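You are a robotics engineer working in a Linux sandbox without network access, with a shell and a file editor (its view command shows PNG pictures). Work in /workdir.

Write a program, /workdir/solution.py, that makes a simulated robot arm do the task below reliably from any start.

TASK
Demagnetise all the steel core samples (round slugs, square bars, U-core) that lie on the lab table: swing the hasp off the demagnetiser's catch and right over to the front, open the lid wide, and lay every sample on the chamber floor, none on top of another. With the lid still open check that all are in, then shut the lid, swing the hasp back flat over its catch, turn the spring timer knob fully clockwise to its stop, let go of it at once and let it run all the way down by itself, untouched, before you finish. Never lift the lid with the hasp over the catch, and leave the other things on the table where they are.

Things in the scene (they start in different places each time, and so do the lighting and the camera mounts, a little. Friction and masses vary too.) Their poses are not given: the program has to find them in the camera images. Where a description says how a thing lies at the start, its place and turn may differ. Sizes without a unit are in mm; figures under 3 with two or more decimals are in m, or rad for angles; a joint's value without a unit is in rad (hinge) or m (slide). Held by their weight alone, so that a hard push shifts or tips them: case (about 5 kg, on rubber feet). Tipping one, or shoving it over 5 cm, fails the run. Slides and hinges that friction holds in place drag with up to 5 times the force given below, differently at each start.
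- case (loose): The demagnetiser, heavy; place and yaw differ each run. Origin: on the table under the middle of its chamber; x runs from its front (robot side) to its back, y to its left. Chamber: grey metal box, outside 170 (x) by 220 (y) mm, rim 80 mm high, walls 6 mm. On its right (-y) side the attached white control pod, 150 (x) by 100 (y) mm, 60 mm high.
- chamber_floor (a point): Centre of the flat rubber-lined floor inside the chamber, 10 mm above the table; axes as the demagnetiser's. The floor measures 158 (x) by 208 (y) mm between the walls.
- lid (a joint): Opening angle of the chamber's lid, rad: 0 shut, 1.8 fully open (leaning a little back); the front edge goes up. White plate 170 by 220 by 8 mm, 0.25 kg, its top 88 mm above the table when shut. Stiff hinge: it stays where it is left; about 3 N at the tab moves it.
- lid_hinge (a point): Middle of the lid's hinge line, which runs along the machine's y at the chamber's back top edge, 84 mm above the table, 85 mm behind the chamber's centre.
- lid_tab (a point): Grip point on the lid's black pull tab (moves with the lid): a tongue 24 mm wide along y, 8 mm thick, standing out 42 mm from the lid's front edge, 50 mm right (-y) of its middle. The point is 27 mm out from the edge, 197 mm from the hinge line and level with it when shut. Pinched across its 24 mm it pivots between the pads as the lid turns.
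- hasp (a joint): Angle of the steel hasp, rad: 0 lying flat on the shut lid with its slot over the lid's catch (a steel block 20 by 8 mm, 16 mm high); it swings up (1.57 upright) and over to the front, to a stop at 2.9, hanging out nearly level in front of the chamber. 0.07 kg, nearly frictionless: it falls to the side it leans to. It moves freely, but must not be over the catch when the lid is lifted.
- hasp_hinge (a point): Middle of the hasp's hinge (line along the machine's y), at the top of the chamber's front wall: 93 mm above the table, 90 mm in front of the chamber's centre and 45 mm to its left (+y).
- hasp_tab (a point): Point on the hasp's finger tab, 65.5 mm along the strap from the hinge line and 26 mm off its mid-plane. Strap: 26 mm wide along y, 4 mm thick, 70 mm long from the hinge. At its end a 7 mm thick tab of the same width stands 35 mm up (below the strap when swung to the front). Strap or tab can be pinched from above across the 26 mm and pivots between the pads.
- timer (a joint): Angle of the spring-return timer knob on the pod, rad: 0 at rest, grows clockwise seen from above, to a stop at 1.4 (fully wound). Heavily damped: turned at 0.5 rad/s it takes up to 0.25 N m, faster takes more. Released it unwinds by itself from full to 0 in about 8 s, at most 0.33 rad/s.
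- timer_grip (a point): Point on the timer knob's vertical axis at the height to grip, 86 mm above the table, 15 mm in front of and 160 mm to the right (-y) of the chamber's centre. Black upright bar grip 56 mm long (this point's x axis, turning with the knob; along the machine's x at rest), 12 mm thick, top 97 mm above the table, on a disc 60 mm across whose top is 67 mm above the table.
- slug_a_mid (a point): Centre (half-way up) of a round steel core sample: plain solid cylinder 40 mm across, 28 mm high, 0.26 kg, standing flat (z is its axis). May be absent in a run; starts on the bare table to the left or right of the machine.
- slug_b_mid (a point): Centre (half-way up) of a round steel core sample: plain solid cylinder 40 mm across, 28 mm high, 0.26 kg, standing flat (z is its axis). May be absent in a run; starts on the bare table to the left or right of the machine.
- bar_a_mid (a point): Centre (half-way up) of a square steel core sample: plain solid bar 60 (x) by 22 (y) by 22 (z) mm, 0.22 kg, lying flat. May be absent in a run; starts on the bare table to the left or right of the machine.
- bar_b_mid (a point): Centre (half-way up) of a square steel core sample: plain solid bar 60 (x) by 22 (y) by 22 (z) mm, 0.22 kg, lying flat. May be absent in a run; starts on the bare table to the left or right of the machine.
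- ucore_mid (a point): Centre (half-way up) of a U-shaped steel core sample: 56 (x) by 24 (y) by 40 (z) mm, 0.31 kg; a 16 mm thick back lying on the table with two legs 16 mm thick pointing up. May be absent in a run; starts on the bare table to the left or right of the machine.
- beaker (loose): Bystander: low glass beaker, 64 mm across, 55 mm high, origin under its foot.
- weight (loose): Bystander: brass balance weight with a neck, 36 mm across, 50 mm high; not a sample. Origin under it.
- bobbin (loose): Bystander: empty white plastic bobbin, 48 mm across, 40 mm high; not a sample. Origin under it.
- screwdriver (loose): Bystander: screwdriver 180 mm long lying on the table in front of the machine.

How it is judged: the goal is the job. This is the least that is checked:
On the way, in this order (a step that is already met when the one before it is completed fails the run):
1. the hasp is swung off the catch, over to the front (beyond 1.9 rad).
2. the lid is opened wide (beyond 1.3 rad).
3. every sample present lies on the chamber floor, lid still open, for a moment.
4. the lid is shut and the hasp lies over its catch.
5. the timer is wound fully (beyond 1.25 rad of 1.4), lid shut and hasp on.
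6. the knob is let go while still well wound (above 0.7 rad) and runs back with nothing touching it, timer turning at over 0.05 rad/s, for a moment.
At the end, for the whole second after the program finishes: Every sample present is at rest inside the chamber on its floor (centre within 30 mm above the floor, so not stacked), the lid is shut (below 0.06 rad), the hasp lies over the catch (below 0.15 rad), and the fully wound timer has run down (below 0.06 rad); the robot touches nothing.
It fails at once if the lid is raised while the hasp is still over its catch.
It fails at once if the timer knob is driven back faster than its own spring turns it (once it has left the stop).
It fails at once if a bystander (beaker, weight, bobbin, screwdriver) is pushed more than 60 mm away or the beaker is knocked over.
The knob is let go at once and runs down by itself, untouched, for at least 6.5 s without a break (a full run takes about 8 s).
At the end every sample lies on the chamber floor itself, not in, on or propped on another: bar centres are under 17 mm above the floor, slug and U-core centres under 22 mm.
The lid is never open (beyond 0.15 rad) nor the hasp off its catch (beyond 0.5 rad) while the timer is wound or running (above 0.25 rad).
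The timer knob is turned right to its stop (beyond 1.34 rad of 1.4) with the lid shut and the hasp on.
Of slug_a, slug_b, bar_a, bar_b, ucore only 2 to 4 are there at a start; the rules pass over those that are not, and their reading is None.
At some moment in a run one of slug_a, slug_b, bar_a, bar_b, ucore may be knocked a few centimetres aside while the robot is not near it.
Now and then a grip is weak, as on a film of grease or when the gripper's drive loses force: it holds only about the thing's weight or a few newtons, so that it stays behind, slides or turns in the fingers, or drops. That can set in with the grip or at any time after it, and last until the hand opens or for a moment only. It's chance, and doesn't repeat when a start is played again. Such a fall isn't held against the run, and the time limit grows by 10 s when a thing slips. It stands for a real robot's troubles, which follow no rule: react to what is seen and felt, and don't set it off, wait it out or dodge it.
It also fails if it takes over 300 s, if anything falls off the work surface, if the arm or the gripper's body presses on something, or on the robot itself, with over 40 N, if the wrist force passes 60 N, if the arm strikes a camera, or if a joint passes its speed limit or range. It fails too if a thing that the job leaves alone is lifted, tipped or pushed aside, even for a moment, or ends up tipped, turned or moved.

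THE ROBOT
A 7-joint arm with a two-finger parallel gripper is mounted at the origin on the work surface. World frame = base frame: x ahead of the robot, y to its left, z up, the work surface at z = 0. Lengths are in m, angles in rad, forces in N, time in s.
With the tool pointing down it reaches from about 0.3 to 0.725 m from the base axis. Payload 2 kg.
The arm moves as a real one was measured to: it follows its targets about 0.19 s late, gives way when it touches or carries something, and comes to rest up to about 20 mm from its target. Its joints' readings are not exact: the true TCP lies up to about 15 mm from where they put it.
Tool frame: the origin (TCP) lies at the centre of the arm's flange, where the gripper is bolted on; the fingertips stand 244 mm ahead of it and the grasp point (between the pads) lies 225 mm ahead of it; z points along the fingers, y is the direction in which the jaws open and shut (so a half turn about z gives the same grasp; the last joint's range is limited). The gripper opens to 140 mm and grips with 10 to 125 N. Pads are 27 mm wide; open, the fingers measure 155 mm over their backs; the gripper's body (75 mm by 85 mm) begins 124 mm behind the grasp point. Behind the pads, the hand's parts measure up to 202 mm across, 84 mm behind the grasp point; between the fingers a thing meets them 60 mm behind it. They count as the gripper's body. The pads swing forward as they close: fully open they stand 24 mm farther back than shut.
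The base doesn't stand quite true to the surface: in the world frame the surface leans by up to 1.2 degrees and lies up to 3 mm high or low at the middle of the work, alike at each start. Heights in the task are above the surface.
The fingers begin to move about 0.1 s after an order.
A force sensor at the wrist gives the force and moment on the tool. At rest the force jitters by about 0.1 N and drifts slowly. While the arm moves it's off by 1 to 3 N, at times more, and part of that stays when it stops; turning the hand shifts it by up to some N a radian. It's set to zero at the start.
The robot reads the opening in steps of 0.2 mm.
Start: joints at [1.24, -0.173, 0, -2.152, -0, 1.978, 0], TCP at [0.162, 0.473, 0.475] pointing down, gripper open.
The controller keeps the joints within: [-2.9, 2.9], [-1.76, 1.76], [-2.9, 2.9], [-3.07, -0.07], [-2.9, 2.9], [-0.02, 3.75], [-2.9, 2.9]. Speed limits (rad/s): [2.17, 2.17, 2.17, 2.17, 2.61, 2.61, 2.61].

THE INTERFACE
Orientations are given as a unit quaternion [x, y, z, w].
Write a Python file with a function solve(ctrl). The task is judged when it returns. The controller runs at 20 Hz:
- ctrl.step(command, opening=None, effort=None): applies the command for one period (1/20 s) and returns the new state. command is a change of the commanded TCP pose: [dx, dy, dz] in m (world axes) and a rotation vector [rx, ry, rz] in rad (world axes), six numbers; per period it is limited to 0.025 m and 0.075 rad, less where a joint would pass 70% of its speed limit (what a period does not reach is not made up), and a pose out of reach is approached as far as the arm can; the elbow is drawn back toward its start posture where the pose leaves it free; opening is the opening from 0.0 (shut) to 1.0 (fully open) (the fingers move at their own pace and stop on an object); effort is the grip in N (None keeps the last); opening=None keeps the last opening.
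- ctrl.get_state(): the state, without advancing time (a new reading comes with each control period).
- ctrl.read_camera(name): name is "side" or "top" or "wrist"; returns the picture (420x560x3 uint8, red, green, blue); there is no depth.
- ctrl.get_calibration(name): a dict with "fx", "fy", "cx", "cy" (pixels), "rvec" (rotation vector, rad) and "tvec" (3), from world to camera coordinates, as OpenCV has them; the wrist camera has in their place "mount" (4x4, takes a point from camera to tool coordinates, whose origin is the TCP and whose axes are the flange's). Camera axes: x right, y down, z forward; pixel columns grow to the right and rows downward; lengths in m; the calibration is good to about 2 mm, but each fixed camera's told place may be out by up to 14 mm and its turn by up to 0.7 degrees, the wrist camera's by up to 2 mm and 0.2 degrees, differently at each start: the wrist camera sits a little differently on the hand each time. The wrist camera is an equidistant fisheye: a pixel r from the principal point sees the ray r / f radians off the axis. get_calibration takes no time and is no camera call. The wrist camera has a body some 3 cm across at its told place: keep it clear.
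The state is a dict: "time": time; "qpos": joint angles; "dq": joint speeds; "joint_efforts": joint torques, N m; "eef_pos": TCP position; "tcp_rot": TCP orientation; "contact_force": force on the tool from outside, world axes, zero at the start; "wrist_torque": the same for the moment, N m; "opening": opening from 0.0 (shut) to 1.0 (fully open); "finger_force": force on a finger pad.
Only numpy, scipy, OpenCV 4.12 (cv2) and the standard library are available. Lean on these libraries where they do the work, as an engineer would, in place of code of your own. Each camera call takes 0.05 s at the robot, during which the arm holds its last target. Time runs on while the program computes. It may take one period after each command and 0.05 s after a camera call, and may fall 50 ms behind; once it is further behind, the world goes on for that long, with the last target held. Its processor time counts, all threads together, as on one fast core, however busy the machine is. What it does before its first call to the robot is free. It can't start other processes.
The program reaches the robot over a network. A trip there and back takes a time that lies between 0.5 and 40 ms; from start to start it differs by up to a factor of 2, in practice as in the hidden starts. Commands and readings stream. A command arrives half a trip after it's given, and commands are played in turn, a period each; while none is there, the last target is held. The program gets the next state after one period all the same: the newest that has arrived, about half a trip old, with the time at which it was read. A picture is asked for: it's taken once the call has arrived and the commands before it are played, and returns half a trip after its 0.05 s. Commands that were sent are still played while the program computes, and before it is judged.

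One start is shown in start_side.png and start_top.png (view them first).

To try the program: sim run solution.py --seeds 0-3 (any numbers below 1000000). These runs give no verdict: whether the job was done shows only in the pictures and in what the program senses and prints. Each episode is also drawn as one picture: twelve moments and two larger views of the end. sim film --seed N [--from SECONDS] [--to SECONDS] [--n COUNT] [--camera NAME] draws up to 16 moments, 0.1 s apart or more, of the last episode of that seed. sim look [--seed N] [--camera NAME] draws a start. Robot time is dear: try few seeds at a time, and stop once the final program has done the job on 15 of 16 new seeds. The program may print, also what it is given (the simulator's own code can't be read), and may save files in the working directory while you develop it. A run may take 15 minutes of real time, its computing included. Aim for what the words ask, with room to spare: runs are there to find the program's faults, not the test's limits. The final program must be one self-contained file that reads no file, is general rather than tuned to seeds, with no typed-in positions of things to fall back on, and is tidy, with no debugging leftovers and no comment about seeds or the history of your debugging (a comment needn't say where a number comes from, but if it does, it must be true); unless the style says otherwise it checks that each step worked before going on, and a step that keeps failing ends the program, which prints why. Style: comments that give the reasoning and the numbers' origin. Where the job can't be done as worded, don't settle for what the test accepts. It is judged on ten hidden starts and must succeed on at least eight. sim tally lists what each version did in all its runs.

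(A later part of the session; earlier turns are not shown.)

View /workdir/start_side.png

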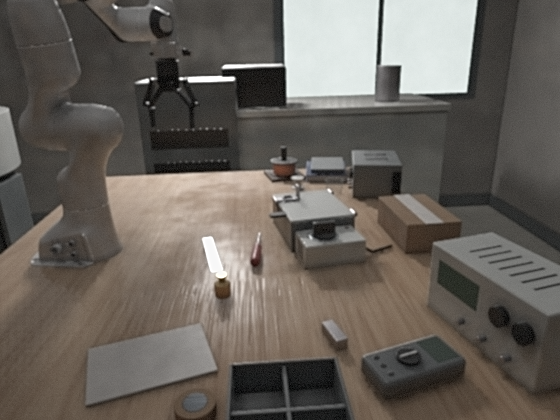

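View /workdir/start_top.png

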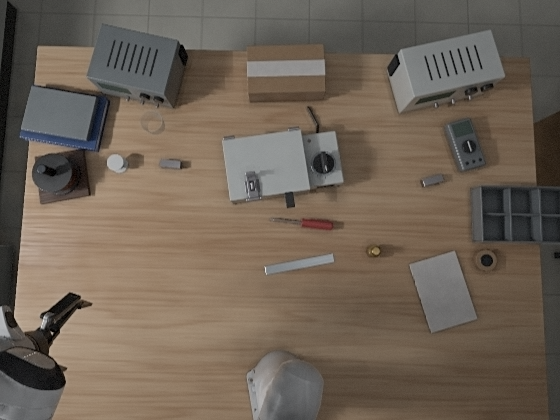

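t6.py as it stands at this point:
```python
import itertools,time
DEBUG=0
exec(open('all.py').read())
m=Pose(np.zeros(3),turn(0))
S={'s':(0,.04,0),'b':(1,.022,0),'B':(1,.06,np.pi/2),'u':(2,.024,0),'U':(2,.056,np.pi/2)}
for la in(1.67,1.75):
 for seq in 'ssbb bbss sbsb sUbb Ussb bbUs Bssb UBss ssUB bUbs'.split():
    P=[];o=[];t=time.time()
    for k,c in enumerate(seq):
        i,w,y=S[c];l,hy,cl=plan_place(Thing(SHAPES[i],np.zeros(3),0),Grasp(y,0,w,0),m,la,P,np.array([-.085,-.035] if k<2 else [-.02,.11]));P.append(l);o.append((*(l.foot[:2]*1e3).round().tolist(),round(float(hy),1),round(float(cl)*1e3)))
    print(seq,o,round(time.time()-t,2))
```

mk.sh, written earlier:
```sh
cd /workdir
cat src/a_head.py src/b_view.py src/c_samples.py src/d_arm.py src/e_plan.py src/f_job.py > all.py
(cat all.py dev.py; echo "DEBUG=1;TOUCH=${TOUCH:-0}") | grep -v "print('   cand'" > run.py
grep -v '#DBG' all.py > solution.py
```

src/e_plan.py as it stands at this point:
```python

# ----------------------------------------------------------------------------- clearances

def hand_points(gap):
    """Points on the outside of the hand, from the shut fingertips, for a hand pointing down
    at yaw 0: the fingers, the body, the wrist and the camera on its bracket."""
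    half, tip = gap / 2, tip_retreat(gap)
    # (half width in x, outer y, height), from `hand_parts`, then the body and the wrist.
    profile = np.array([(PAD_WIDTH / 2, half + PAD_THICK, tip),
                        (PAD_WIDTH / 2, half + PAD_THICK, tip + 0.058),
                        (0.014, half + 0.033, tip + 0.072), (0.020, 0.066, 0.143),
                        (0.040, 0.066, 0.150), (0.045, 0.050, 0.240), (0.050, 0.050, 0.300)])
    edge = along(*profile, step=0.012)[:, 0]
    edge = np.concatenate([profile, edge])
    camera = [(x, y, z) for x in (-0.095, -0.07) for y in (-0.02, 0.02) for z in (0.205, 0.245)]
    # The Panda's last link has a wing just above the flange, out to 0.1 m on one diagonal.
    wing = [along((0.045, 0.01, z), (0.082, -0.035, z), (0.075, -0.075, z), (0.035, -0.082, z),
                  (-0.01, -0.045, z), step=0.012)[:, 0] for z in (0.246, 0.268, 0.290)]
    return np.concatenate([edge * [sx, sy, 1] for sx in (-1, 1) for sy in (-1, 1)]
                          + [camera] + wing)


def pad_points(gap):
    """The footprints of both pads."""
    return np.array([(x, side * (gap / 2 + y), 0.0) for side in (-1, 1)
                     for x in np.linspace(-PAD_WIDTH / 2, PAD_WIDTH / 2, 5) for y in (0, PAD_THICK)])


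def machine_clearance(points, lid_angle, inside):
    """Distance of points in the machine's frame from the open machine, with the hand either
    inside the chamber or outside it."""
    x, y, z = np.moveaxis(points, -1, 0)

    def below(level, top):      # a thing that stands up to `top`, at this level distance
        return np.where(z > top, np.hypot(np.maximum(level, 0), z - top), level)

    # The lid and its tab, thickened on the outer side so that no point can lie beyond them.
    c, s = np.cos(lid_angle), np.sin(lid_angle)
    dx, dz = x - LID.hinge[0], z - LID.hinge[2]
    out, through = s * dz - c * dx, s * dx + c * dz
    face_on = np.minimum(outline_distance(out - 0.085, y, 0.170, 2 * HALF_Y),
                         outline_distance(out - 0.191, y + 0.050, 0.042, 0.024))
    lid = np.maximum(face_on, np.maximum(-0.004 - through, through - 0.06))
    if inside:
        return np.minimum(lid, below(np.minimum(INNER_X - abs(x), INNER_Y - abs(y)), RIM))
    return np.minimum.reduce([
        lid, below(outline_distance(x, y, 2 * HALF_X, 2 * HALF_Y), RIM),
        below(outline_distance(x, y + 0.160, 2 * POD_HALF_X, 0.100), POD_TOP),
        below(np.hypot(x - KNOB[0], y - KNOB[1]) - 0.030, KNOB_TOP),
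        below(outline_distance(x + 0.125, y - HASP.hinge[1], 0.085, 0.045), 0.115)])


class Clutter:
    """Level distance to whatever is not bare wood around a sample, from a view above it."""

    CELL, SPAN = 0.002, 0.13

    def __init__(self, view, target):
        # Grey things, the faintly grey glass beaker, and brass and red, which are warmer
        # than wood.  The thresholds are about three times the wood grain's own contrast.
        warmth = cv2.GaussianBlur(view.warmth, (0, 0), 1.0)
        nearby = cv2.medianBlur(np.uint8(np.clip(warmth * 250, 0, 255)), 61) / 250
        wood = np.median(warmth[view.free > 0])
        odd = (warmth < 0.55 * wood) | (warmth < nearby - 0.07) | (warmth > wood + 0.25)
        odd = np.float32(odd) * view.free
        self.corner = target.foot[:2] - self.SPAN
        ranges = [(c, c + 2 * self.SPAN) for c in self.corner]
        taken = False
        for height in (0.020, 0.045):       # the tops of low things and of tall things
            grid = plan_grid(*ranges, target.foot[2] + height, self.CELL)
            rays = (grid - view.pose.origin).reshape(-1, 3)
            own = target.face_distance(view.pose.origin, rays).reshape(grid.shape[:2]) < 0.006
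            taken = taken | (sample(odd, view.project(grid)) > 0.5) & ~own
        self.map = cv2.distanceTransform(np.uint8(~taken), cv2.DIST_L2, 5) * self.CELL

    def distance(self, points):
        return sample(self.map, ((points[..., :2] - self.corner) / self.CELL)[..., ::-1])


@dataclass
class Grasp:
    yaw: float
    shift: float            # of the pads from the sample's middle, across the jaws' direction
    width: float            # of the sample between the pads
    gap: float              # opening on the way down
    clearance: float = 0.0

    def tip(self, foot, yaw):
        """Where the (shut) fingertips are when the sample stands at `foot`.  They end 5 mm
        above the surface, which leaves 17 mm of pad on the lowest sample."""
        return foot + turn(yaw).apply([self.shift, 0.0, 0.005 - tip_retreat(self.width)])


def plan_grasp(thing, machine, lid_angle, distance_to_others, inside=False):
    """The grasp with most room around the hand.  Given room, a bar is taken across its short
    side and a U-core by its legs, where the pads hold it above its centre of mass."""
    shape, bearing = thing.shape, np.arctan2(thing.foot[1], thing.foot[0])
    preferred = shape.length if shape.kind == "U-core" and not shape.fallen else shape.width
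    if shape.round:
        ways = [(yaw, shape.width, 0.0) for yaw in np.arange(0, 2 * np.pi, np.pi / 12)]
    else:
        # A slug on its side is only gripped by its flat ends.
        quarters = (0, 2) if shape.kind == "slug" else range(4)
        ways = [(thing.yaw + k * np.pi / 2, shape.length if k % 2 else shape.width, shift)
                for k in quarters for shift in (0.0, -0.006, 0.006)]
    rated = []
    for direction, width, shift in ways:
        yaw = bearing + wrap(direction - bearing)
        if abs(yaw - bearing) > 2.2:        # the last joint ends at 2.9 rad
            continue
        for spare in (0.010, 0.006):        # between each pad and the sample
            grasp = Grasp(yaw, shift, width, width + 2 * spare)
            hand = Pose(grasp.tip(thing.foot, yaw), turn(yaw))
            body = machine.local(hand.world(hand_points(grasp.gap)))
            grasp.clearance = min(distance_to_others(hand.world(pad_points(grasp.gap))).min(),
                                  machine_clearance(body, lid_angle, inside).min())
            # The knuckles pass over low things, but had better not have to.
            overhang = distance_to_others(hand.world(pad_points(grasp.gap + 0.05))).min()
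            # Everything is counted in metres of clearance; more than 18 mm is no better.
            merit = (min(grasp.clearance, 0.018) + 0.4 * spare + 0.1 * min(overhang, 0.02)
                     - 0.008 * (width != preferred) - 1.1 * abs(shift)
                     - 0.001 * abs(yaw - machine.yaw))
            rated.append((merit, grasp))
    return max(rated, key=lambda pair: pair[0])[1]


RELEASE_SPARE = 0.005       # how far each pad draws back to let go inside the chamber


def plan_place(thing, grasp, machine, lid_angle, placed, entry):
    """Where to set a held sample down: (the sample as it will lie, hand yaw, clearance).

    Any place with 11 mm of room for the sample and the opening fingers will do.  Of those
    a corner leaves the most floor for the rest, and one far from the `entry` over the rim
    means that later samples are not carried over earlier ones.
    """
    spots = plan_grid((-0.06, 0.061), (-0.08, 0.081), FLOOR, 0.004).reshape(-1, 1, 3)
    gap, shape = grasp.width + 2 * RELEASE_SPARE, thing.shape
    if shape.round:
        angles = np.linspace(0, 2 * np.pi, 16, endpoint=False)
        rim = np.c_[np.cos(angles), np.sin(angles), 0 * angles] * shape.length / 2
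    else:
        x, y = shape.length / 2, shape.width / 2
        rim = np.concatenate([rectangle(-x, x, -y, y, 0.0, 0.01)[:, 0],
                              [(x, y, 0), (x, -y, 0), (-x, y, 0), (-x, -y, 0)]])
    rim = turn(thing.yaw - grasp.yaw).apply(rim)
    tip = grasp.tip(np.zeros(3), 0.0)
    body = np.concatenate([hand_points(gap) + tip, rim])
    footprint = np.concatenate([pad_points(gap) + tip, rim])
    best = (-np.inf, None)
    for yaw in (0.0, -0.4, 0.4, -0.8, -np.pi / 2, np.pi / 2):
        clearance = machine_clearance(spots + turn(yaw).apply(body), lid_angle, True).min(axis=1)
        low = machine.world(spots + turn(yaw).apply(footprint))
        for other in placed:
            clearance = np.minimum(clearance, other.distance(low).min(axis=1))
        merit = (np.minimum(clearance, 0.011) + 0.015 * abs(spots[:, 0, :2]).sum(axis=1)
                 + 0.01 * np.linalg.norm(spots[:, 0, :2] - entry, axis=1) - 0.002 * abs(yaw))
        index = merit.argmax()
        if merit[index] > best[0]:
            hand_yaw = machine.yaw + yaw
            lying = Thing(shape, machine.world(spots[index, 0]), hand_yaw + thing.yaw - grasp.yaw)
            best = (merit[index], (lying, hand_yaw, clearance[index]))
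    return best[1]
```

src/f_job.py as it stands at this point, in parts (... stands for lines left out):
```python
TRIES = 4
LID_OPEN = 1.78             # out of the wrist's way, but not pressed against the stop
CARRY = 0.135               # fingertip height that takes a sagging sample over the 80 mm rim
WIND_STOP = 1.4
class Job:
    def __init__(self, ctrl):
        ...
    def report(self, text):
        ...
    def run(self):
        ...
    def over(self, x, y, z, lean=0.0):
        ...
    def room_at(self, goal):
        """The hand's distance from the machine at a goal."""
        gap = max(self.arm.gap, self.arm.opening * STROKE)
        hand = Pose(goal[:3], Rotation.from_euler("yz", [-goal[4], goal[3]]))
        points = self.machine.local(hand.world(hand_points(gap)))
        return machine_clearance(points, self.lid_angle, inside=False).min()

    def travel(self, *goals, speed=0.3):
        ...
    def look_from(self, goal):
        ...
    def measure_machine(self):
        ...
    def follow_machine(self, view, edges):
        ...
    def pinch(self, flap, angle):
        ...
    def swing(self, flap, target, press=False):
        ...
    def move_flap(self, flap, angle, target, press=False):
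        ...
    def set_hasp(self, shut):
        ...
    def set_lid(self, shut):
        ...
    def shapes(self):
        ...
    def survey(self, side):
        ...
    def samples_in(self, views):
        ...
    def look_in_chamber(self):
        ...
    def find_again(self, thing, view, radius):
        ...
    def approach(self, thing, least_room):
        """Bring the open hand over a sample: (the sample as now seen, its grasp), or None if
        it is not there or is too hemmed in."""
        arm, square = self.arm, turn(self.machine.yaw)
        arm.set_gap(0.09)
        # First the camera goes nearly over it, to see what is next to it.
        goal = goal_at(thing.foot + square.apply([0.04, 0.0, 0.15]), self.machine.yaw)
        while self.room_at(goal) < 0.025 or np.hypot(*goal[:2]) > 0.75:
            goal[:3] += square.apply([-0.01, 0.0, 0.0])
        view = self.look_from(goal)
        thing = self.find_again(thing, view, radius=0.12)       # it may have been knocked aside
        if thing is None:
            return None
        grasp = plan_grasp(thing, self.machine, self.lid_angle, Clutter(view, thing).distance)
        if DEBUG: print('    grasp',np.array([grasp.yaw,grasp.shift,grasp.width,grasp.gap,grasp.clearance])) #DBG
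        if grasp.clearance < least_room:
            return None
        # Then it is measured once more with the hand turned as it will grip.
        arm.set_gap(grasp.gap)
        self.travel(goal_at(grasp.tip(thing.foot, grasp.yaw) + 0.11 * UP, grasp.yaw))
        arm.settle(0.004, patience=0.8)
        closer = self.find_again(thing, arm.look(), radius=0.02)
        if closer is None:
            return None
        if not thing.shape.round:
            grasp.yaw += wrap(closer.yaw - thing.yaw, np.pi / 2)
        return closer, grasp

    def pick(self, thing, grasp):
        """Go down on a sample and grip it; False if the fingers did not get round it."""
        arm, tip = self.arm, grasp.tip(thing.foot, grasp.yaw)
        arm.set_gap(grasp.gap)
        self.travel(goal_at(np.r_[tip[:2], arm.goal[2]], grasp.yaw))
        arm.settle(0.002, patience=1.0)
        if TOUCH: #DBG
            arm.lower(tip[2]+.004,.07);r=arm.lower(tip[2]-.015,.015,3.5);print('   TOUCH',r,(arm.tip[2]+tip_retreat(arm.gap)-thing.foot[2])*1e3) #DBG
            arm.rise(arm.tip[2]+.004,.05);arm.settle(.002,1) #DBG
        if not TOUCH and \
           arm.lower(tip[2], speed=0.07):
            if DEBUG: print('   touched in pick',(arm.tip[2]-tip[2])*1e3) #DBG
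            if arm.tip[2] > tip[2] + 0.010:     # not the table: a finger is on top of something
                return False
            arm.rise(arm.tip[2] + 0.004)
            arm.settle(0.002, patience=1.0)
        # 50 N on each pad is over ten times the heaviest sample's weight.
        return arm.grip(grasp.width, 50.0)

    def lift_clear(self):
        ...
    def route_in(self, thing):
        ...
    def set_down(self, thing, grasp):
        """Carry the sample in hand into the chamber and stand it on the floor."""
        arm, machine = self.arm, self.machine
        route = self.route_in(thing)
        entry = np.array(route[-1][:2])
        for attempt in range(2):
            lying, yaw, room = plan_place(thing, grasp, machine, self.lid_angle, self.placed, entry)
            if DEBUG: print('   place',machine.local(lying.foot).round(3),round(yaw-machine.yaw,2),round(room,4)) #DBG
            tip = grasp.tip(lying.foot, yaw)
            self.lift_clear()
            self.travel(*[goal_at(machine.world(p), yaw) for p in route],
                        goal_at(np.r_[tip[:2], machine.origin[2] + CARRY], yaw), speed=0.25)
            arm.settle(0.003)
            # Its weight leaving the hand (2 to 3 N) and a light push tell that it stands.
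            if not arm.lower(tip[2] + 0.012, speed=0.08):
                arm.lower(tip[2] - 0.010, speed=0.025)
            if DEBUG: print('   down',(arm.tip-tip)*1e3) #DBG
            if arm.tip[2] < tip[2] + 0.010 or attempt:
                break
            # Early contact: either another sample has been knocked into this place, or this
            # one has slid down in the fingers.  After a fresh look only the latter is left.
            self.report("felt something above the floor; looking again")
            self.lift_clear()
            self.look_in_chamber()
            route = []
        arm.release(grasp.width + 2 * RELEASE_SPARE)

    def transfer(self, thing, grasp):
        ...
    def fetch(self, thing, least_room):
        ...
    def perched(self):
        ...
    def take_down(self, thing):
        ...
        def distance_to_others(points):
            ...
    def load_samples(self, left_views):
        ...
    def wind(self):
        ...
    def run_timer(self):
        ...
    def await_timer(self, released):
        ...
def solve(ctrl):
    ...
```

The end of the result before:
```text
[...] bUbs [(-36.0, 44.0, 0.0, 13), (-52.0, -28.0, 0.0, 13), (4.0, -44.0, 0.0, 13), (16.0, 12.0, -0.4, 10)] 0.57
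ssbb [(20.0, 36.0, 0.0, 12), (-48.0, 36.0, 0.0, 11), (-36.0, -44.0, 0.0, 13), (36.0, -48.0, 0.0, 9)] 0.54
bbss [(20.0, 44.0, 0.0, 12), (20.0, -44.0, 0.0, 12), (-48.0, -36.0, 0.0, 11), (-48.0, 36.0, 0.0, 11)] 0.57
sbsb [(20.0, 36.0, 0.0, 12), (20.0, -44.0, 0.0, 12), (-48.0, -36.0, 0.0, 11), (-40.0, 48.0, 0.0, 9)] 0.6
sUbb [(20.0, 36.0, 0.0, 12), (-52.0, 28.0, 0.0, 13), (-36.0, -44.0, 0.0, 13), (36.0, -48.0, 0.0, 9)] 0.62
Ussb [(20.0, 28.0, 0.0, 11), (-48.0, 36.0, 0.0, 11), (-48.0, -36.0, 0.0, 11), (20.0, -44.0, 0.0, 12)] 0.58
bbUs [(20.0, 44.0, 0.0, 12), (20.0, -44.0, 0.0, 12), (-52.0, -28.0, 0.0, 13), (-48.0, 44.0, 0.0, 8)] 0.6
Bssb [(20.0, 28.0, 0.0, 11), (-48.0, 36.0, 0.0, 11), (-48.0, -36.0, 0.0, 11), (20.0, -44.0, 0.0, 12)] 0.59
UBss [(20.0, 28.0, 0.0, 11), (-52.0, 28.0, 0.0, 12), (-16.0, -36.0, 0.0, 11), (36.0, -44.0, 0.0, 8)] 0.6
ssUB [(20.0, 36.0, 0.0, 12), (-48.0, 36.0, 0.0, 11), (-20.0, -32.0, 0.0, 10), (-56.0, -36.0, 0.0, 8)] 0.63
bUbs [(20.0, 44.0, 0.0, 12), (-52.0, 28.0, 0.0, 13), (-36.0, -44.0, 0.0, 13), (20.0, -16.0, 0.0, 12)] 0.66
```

```bash
cd /workdir; python3 - <<'E'
def sub(s,a,b):
    assert a in s,a
    return s.replace(a,b)
s=open('src/e_plan.py').read()
s=sub(s,'''def hand_points(gap):
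    """Points on the outside of the hand, from the shut fingertips, for a hand pointing down
    at yaw 0: the fingers, the body, the wrist and the camera on its bracket."""''','''# Samples are picked and placed with the hand leaning this much about its jaws' axis.  That
# takes the wrist 30 mm farther from the open lid, while the sample stays level.
SAMPLE_LEAN = 0.12


def hand_points(gap, lean=SAMPLE_LEAN):
    """Points on the outside of the hand at yaw 0, from the shut fingertips: the fingers,
    the body, the wrist and the camera on its bracket."""''')
s=sub(s,'''    return np.concatenate([edge * [sx, sy, 1] for sx in (-1, 1) for sy in (-1, 1)]
                          + [camera] + wing)
''','''    points = [edge * [sx, sy, 1] for sx in (-1, 1) for sy in (-1, 1)] + [camera] + wing
    return Rotation.from_euler("y", -lean).apply(np.concatenate(points))
''')
s=sub(s,'''    """The footprints of both pads."""
    return np.array([(x, side * (gap / 2 + y), 0.0) for side in (-1, 1)
                     for x in np.linspace(-PAD_WIDTH / 2, PAD_WIDTH / 2, 5) for y in (0, PAD_THICK)])
''','''    """The footprints of both leaning pads, up to the 40 mm height of what stands around."""
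    across = np.linspace(-PAD_WIDTH / 2 - 0.04 * SAMPLE_LEAN, PAD_WIDTH / 2, 6)
    return np.array([(x, side * (gap / 2 + y), 0.0)
                     for side in (-1, 1) for x in across for y in (0, PAD_THICK)])
''')
s=sub(s,"(0.0, -0.4, 0.4, -0.8, -np.pi / 2, np.pi / 2)","(0.0, -0.4, 0.4, -np.pi / 2, np.pi / 2)")
s=sub(s,'''        return foot + turn(yaw).apply([self.shift, 0.0, 0.005 - tip_retreat(self.width)])
''','''        return foot + turn(yaw).apply([self.shift + 0.001, 0.0, 0.005 - tip_retreat(self.width)])
''')
s=sub(s,"which leaves 17 mm of pad on the lowest sample.","which leaves 17 mm of pad on the lowest sample; the 1 mm\n        centres that part of the leaning pads.")
open('src/e_plan.py','w').write(s)
s=open('src/f_job.py').read()
s=sub(s,'''        hand = Pose(goal[:3], Rotation.from_euler("yz", [-goal[4], goal[3]]))
        points = self.machine.local(hand.world(hand_points(gap)))''','''        points = self.machine.local(Pose(goal[:3], turn(goal[3])).world(hand_points(gap, goal[4])))''')
s=sub(s,"0.11 * UP, grasp.yaw))","0.11 * UP, grasp.yaw, SAMPLE_LEAN))")
s=sub(s,"arm.goal[2]], grasp.yaw))","arm.goal[2]], grasp.yaw, SAMPLE_LEAN))")
s=sub(s,'''            self.travel(*[goal_at(machine.world(p), yaw) for p in route],
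                        goal_at(np.r_[tip[:2], machine.origin[2] + CARRY], yaw), speed=0.25)
''','''            places = [*map(machine.world, route), np.r_[tip[:2], machine.origin[2] + CARRY]]
            self.travel(*[goal_at(place, yaw, SAMPLE_LEAN) for place in places], speed=0.25)
''')
open('src/f_job.py','w').write(s)
E
bash mk.sh; python3 t6.py; sim run run.py --seeds 4,16,18 > o.txt; cat o.txt
```

```text
ssbb [(40.0, 36.0, 0.0, 12), (36.0, -36.0, 0.0, 12), (-36.0, -44.0, 0.0, 12), (-36.0, 44.0, 0.0, 12)] 0.49
bbss [(36.0, 44.0, 0.0, 12), (36.0, -44.0, 0.0, 12), (-44.0, -36.0, 0.0, 12), (-44.0, 36.0, 0.0, 12)] 0.5
sbsb [(40.0, 36.0, 0.0, 12), (36.0, -44.0, 0.0, 12), (-44.0, -36.0, 0.0, 12), (-36.0, 44.0, 0.0, 12)] 0.47
sUbb [(40.0, 36.0, 0.0, 12), (-44.0, 28.0, 0.0, 12), (36.0, -44.0, 0.0, 12), (-36.0, -44.0, 0.0, 12)] 0.51
Ussb [(40.0, 28.0, 0.0, 11), (-44.0, 36.0, 0.0, 12), (-44.0, -36.0, 0.0, 12), (36.0, -44.0, 0.0, 12)] 0.48
bbUs [(36.0, 44.0, 0.0, 12), (36.0, -44.0, 0.0, 12), (-44.0, -28.0, 0.0, 12), (-24.0, 44.0, 0.4, 9)] 0.45
Bssb [(36.0, 24.0, 0.0, 11), (-44.0, 36.0, 0.0, 12), (-44.0, -36.0, 0.0, 12), (36.0, -44.0, 0.0, 12)] 0.49
UBss [(40.0, 28.0, 0.0, 11), (-44.0, 24.0, 0.0, 14), (-4.0, -36.0, 0.0, 12), (-4.0, 36.0, 0.0, 9)] 0.5
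ssUB [(40.0, 36.0, 0.0, 12), (36.0, -36.0, 0.0, 12), (-44.0, -28.0, 0.0, 12), (-4.0, 24.0, 0.0, 11)] 0.5
bUbs [(36.0, 44.0, 0.0, 12), (36.0, -28.0, 0.0, 11), (-36.0, -44.0, 0.0, 12), (-44.0, 36.0, 0.0, 12)] 0.49
ssbb [(48.0, 36.0, 0.0, 11), (48.0, -36.0, 0.0, 11), (-36.0, -44.0, 0.0, 12), (-36.0, 44.0, 0.0, 12)] 0.5
bbss [(36.0, 44.0, 0.0, 12), (36.0, -44.0, 0.0, 12), (-44.0, -36.0, 0.0, 12), (-44.0, 36.0, 0.0, 12)] 0.5
sbsb [(48.0, 36.0, 0.0, 11), (36.0, -44.0, 0.0, 12), (-44.0, -36.0, 0.0, 12), (-36.0, 44.0, 0.0, 12)] 0.5
sUbb [(48.0, 36.0, 0.0, 11), (-44.0, 28.0, 0.0, 12), (36.0, -44.0, 0.0, 12), (-36.0, -44.0, 0.0, 12)] 0.52
Ussb [(52.0, 28.0, 0.0, 12), (-44.0, 36.0, 0.0, 12), (-44.0, -36.0, 0.0, 12), (36.0, -44.0, 0.0, 12)] 0.49
bbUs [(36.0, 44.0, 0.0, 12), (36.0, -44.0, 0.0, 12), (-44.0, -28.0, 0.0, 12), (-24.0, 44.0, 0.4, 9)] 0.56
Bssb [(52.0, 24.0, 0.0, 12), (-44.0, 36.0, 0.0, 12), (-44.0, -36.0, 0.0, 12), (36.0, -44.0, 0.0, 12)] 0.53
UBss [(52.0, 28.0, 0.0, 12), (-44.0, 24.0, 0.0, 14), (12.0, -36.0, 0.0, 12), (8.0, 36.0, 0.0, 12)] 0.48
ssUB [(48.0, 36.0, 0.0, 11), (48.0, -36.0, 0.0, 11), (-44.0, -28.0, 0.0, 12), (4.0, -24.0, 0.0, 13)] 0.47
bUbs [(36.0, 44.0, 0.0, 12), (48.0, -28.0, 0.0, 12), (-36.0, -44.0, 0.0, 12), (-44.0, 36.0, 0.0, 12)] 0.49
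seed 4: ran (165.33 s, 4.4 s of it while the program computed)
  peaks (forces smoothed over 0.04 s; joint_speed as a share of its limit): {'wrist_N': 38.72, 'joint_speed': 0.69}
  printed:
      7.4 s  machine at [0.584 0.131 0.006], yaw -0.17
         0.48 0.11 7.0 [-1.8  1.  -2.3] [-4.  1.  7.] 25.1
         1.86 1.66 2.8 [ 2.2 -0.2 -2.9] [-14.   2.   1.] 25.1
         2.72 2.64 1.5 [ 2.5  0.6 -0.1] [-10.   3.  -3.] 25.1
       hasp 0.06963107655349288 0.6461074977245146 (np.float64(2.6399999999999997), np.float64(0.6843100242244388))
     18.3 s  hasp is off, at the front
         0.16 0.03 9.4 [ 5.   2.1 -0.7] [-3.  0.  6.] 20.5
         0.63 0.55 11.1 [ 3.6 -2.5 -2.8] [19. -2. 27.] 20.5
         1.09 1.05 7.6 [ 1.5 -1.5 -3.3] [22. -8. 16.] 20.5
         1.56 1.50 4.5 [-0.  -0.7 -2.7] [14. -8.  6.] 20.5
       lid True 1.71
     29.5 s  lid is at 1.71 rad
       chamber []
       table [('slug', False, array([ 0.484, -0.442,  0.004]), 0.94), ('U-core', False, array([ 0.454, -0.275, -0.001]), 0.92)]
       table [('bar', False, array([0.62 , 0.293, 0.009]), 0.96), ('bar', False, array([0.576, 0.371, 0.008]), 0.97), ('bobbin', False, array([0.595, 0.457, 0.011]), 0.97)]
       again slug False [ 0.4848 -0.4399  0.0077] 1.3 0.99
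        grasp [-0.2618  0.      0.04    0.06    0.0705]
       again slug False [ 0.4839 -0.4387  0.0095] -0.01 0.98
       place [0.048 0.036 0.01 ] 0.0 0.011
       down [ 0.0763 -0.2797  1.7944]
     52.1 s  set down a slug
       chamber [('slug', False, array([0.049, 0.031, 0.016]), 0.97)]
       again U-core False [ 0.4548 -0.2739  0.0036] 2.3 0.98
        grasp [0.7303 0.     0.056  0.076  0.0366]
       again U-core False [ 0.455  -0.2743  0.0037] 2.3 0.93
       touched in pick 1.4485539298184216
       place [-0.044  0.028  0.01 ] 0.0 0.0117
       down [ 0.5204 -0.1814  3.6275]
     72.3 s  set down a U-core
       chamber [('slug', False, array([0.048, 0.031, 0.017]), 0.97), ('U-core', False, array([-0.042,  0.023,  0.019]), 0.67)]
       again bar False [0.6201 0.2937 0.0091] 2.65 0.98
        grasp [-0.4951  0.      0.022   0.034   0.0082]
       again bar False [0.6195 0.2968 0.0111] 2.65 0.99
       place [ 0.036 -0.044  0.01 ] 0.0 0.0122
       down [-0.0011  0.4317  0.5633]
     88.0 s  set down a bar
       chamber [('slug', False, array([0.044, 0.032, 0.017]), 0.97), ('bar', False, array([ 0.031, -0.046,  0.015]), 0.96), ('U-core', False, array([-0.046,  0.023,  0.019]), 0.72)]
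       again bar False [0.5755 0.3726 0.0104] 2.52 0.98
        grasp [-0.6213  0.      0.022   0.042   0.0242]
       again bar False [0.5747 0.3758 0.0119] 2.53 0.98
       place [-0.04  -0.044  0.01 ] 0.0 0.009
       down [-0.1118  0.1641  0.9186]
    104.5 s  set down a bar
       chamber [('slug', False, array([0.043, 0.033, 0.017]), 0.96), ('bar', False, array([ 0.03 , -0.046,  0.016]), 0.95), ('bar', False, array([-0.042, -0.047,  0.016]), 0.93), ('U-core', False, array([-0.046,  0.023,  0.019]), 0.75)]
       table [('bobbin', False, array([0.597, 0.457, 0.011]), 0.96)]
       table []
       chamber [('slug', False, array([0.043, 0.032, 0.017]), 0.97), ('bar', False, array([ 0.03 , -0.047,  0.015]), 0.95), ('bar', False, array([-0.042, -0.048,  0.015]), 0.94), ('U-core', False, array([-0.046,  0.022,  0.018]), 0.76)]
    119.8 s  the table is clear and all 4 samples are in
         1.55 1.68 4.2 [-0.1 -0.8 -2.4] [-15.   1.   4.] 20.5
         1.08 1.13 5.9 [ 1.1 -0.6 -2.2] [-31.   2.  -5.] 20.5
         0.62 0.67 4.7 [ 1.9 -0.7 -1.3] [-25.   0.  -4.] 20.5
         0.16 0.22 3.8 [ 0.5  1.4 -0. ] [-25.   0.  -6.] 20.5
         -0.03 -0.02 3.2 [ 0.5 -0.2  0. ] [-25.   0.  -7.] 20.5
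         pressed -0.03618759878681421 10.093628660694462
       lid True 0.09
         0.00 0.06 7.4 [-4.4 -0.1 -0.1] [-10.  -1.   2.] 19.4
         pressed 0.0599565628060722 25.315712100423603
       lid True 0.075
         -0.01 0.07 11.0 [-5.9 -0.5 -0.1] [-11.  -1.   2.] 19.2
       lid False 0.075
         -0.01 0.07 10.8 [-6.  -0.5 -0.1] [-12.  -0.   5.] 19.2
       lid False 0.06
    163.9 s  stopped: the lid will not shut
    REC 98066
seed 16: ran (170.72 s, 3.82 s of it while the program computed)
  peaks (forces smoothed over 0.04 s; joint_speed as a share of its limit): {'wrist_N': 15.5, 'joint_speed': 0.72}
  printed:
      7.5 s  machine at [0.608 0.094 0.008], yaw -0.07
         0.48 0.10 6.8 [-2.1  0.5 -2.4] [-3.  2.  6.] 25.1
         1.85 1.66 2.7 [ 2.3 -0.8 -3.1] [-14.   1.  -0.] 25.1
         2.72 2.64 0.8 [ 2.5  0.5 -0.1] [-10.   2.  -4.] 25.1
       hasp 0.10450955733512211 0.6128582259983693 (np.float64(2.6399999999999997), np.float64(0.6731031843759481))
     17.5 s  hasp is off, at the front
         0.16 0.03 8.3 [ 4.8  0.7 -0.7] [-11.  -1.   6.] 20.3
         0.62 0.55 10.0 [ 4.1 -2.8 -3. ] [12. -4. 25.] 20.3
         1.09 1.05 6.4 [ 1.8 -0.6 -3.3] [13. -9. 15.] 20.3
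         1.56 1.50 4.1 [ 0.1  0.3 -2.9] [ 8. -8.  8.] 20.3
       lid True 1.71
     28.6 s  lid is at 1.71 rad
       chamber []
       table [('slug', False, array([ 0.504, -0.362,  0.006]), 0.95)]
       table [('bar', False, array([0.513, 0.378, 0.01 ]), 0.98), ('bar', False, array([0.52 , 0.316, 0.011]), 0.98), ('U-core', False, array([0.544, 0.453, 0.013]), 0.92), ('bobbin', False, array([0.631, 0.472, 0.014]), 0.94)]
       again slug False [ 0.5043 -0.3605  0.0095] 0.0 0.99
        grasp [0.    0.    0.04  0.06  0.188]
       again slug False [ 0.5033 -0.3598  0.0112] -0.02 0.98
       place [0.048 0.036 0.01 ] 0.0 0.011
       down [-0.3458  1.2913 -0.0076]
     50.1 s  set down a slug
       chamber [('slug', False, array([0.049, 0.032, 0.017]), 0.97)]
       again bar False [0.5118 0.379  0.0119] 0.3 0.99
        grasp [0.3007 0.     0.022  0.034  0.0173]
       again bar False [0.5096 0.3806 0.0165] 0.31 0.98
       place [ 0.036 -0.044  0.01 ] 0.0 0.0122
       down [-0.0977  0.1957 -1.4429]
     67.8 s  set down a bar
       chamber [('bar', False, array([ 0.034, -0.049,  0.013]), 0.97), ('slug', False, array([0.049, 0.032, 0.016]), 0.97)]
       again bar False [0.5204 0.3162 0.0133] 0.48 0.99
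        grasp [0.4812 0.     0.022  0.042  0.0482]
       again bar False [0.5179 0.3176 0.0171] 0.49 0.98
       place [-0.036 -0.02   0.01 ] 0.0 0.0118
       down [0.2137 0.3987 0.731 ]
     84.5 s  set down a bar
       chamber [('bar', False, array([ 0.034, -0.049,  0.014]), 0.97), ('bar', False, array([-0.036, -0.024,  0.013]), 0.94), ('slug', False, array([0.049, 0.032, 0.018]), 0.97)]
       again U-core False [0.5415 0.4545 0.0157] 0.23 0.96
        grasp [0.2327 0.     0.024  0.044  0.043 ]
       again U-core False [0.5387 0.4558 0.0203] 0.24 0.94
       place [-0.04   0.044  0.01 ] 0.0 0.011
       down [0.0726 0.5209 1.2681]
    102.1 s  set down a U-core
       chamber [('bar', False, array([ 0.034, -0.049,  0.013]), 0.97), ('bar', False, array([-0.036, -0.024,  0.013]), 0.95), ('slug', False, array([0.049, 0.032, 0.017]), 0.97), ('U-core', False, array([-0.04 ,  0.039,  0.016]), 0.88)]
       table [('bobbin', False, array([0.631, 0.472, 0.015]), 0.92)]
       table []
       chamber [('bar', False, array([ 0.034, -0.049,  0.013]), 0.97), ('bar', False, array([-0.036, -0.024,  0.013]), 0.95), ('slug', False, array([0.049, 0.032, 0.016]), 0.97), ('U-core', False, array([-0.04 ,  0.038,  0.016]), 0.87)]
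    117.1 s  the table is clear and all 4 samples are in
         1.54 1.68 3.7 [ 0.  -0.8 -2. ] [-19.  -1.   2.] 20.3
         1.08 1.11 5.4 [ 1.3 -0.5 -2.4] [-38.  -2.  -8.] 20.3
         0.61 0.67 3.6 [ 1.4  0.5 -0.9] [-29.  -3.  -4.] 20.3
         0.16 0.22 2.0 [ 0.5  2.4 -0.1] [-28.  -2.  -5.] 20.3
         -0.03 -0.02 1.4 [0.2 0.2 0. ] [-28.  -1.  -4.] 20.1
         pressed -0.043218642171128585 8.637866730447332
       lid True 0.06
         pressed 0.03624815009136084 6.296862929529267
       lid True 0.045
    140.5 s  lid is at 0.00 rad
         2.43 2.81 6.6 [ 4.4  0.6 -1.6] [-16.  -2.   9.] 25.3
         1.05 1.28 2.1 [-0.7 -0.9 -4.4] [-6. -2. -2.] 25.3
         0.17 0.21 1.0 [-2.2  0.2 -1.3] [-17.  -2.   1.] 25.3
       hasp 0.6304444248236499 0.12590178702641458 (np.float64(1.395), np.float64(0.5582825744036332))
    150.7 s  hasp is over its catch
         0.026 0.000 -0.01 9.1 [-2.7  0.9  4.2]
         0.776 0.660 0.17 9.1 [-3.1  1.5  3.5]
         1.369 1.326 0.13 9.1 [-3.6  1.9  2.4]
         1.481 1.430 0.61 9.1 [-3.6  2.2  2.8]
       knob True 1.0200000000000011 1.4166999999999916
         knob 0.42 4.4
         knob 0.26 5.4
         knob 0.12 6.4
         knob 0.02 7.4
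         knob -0.06 8.4
         knob -0.06 9.5
    169.3 s  timer was wound to its stop and has run down
    REC 47850
seed 18: ran (169.91 s, 4.1 s of it while the program computed)
  peaks (forces smoothed over 0.04 s; joint_speed as a share of its limit): {'wrist_N': 16.45, 'joint_speed': 0.73}
  printed:
      7.6 s  machine at [0.635 0.042 0.008], yaw -0.17
         0.48 0.09 5.8 [-2.5  0.9 -2.9] [-3.  3.  6.] 25.1
         1.85 1.67 2.0 [ 1.6 -0.5 -2.2] [-15.   3.   1.] 25.1
         2.72 2.63 0.7 [ 2.4  0.7 -0.1] [-11.   4.  -3.] 25.1
       hasp 0.08209616466633325 0.6450098278453049 (np.float64(2.625), np.float64(0.7302059432835255))
     17.9 s  hasp is off, at the front
         0.16 0.02 10.6 [ 5.9  0.3 -0.8] [-17.  -0.   6.] 20.3
         0.62 0.54 13.3 [ 4.1 -2.6 -3.1] [14. -7. 33.] 20.3
         1.09 1.05 10.0 [ 1.8 -0.9 -3.6] [ 19. -11.  22.] 20.3
         1.55 1.50 7.3 [ 0.1 -0.1 -4. ] [ 13. -10.  10.] 20.3
       lid True 1.71
     30.2 s  lid is at 1.71 rad
       chamber []
       table [('slug', False, array([ 0.483, -0.422,  0.007]), 0.93), ('slug', False, array([ 0.429, -0.502,  0.009]), 0.92)]
       table [('bar', False, array([0.422, 0.238, 0.009]), 0.94), ('bar', False, array([0.559, 0.448, 0.012]), 0.95), ('bobbin', False, array([0.641, 0.459, 0.015]), 0.94)]
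       again slug False [ 0.4842 -0.4206  0.0121] 0.05 0.99
        grasp [0.2618 0.     0.04   0.06   0.0368]
       again slug False [ 0.482  -0.4211  0.013 ] -2.07 0.99
       place [0.048 0.036 0.01 ] 0.0 0.0112
       down [-0.0569 -0.5348  1.409 ]
     52.0 s  set down a slug
       chamber [('slug', False, array([0.05 , 0.031, 0.016]), 0.95)]
       again slug False [ 0.4297 -0.5016  0.0136] 0.04 0.99
        grasp [-1.0472  0.      0.04    0.06    0.0216]
       again slug False [ 0.4303 -0.4983  0.0168] 2.64 0.98
       place [ 0.044 -0.036  0.01 ] 0.0 0.0115
       down [0.012  0.9794 1.6343]
     72.9 s  set down a slug
       chamber [('slug', False, array([ 0.043, -0.038,  0.017]), 0.95), ('slug', False, array([0.05 , 0.031, 0.016]), 0.95)]
       again U-core False [0.4202 0.2374 0.0109] -0.04 0.96
        grasp [-1.6123  0.      0.056   0.076   0.0864]
       again bar False [0.4234 0.2401 0.015 ] -0.04 0.96
       place [-0.044  0.028  0.01 ] 0.0 0.0117
       down [0.0943 0.4549 2.163 ]
     91.4 s  set down a bar
       chamber [('bar', False, array([-0.043,  0.024,  0.013]), 0.97), ('slug', False, array([ 0.044, -0.038,  0.017]), 0.95), ('slug', False, array([0.051, 0.031, 0.015]), 0.95)]
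       again bar False [0.5559 0.45   0.0159] 1.1 0.98
        grasp [1.0974 0.     0.022  0.042  0.0188]
       again bar False [0.5542 0.4489 0.019 ] 1.1 0.97
       place [-0.036 -0.044  0.01 ] 0.0 0.0122
       down [-0.0702  0.5741 -0.3356]
    110.0 s  set down a bar
       chamber [('slug', False, array([ 0.043, -0.038,  0.018]), 0.94), ('bar', False, array([-0.043,  0.024,  0.014]), 0.94), ('slug', False, array([0.05 , 0.031, 0.017]), 0.95), ('bar', False, array([-0.035, -0.047,  0.012]), 0.9)]
       table [('bobbin', False, array([0.642, 0.458, 0.015]), 0.91)]
       table []
       chamber [('slug', False, array([ 0.043, -0.039,  0.017]), 0.93), ('bar', False, array([-0.043,  0.023,  0.013]), 0.93), ('slug', False, array([0.05 , 0.031, 0.017]), 0.94), ('bar', False, array([-0.035, -0.047,  0.012]), 0.88)]
    125.2 s  the table is clear and all 4 samples are in
         1.55 1.69 4.2 [ 0.  -0.3 -1.2] [-24.   1.   6.] 20.3
         1.08 1.12 7.5 [ 2.1 -0.3 -3.8] [-44.   3.  -6.] 20.3
         0.62 0.68 7.5 [ 1.7 -0.2 -1.2] [-37.   2.  -9.] 20.3
         0.16 0.22 7.1 [ 2.4  1.4 -0.3] [-33.   3. -11.] 20.3
         -0.03 -0.02 6.7 [ 1.3 -1.3  0.1] [-32.   3. -10.] 20.3
         pressed -0.041332611995324675 13.046379309449476
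       lid True 0.045
    139.1 s  lid is at 0.00 rad
         2.43 2.82 6.1 [ 4.2  0.2 -1.5] [-15.  -0.  12.] 25.5
         1.05 1.30 3.0 [-0.7 -0.5 -4.3] [-5. -1.  1.] 25.5
         0.17 0.23 2.6 [-2.2  0.1 -1.3] [-15.  -1.   2.] 25.5
       hasp 0.7742664374194099 0.14440959634132755 (np.float64(0.105), np.float64(0.6947567393478838))
    149.9 s  hasp is over its catch
         0.026 0.000 -0.00 9.1 [0.1 0.3 3.4]
         0.776 0.659 0.17 9.1 [0.7 0.2 1.3]
         1.368 1.326 0.12 9.1 [-0.9 -0.5  2.6]
         1.481 1.429 0.62 9.1 [-1.5 -0.7  3.1]
       knob True 1.0600000000000012 1.4166999999999916
         knob 0.40 4.4
         knob 0.24 5.4
         knob 0.10 6.4
         knob 0.00 7.4
         knob -0.08 8.4
         knob -0.08 9.5
    168.5 s  timer was wound to its stop and has run down
    REC 78709
seed 4 drawn, picture: /workdir/pics/film_15_4.png
seed 16 drawn, picture: /workdir/pics/film_15_16.png
seed 18 drawn, picture: /workdir/pics/film_15_18.png
3 run
```

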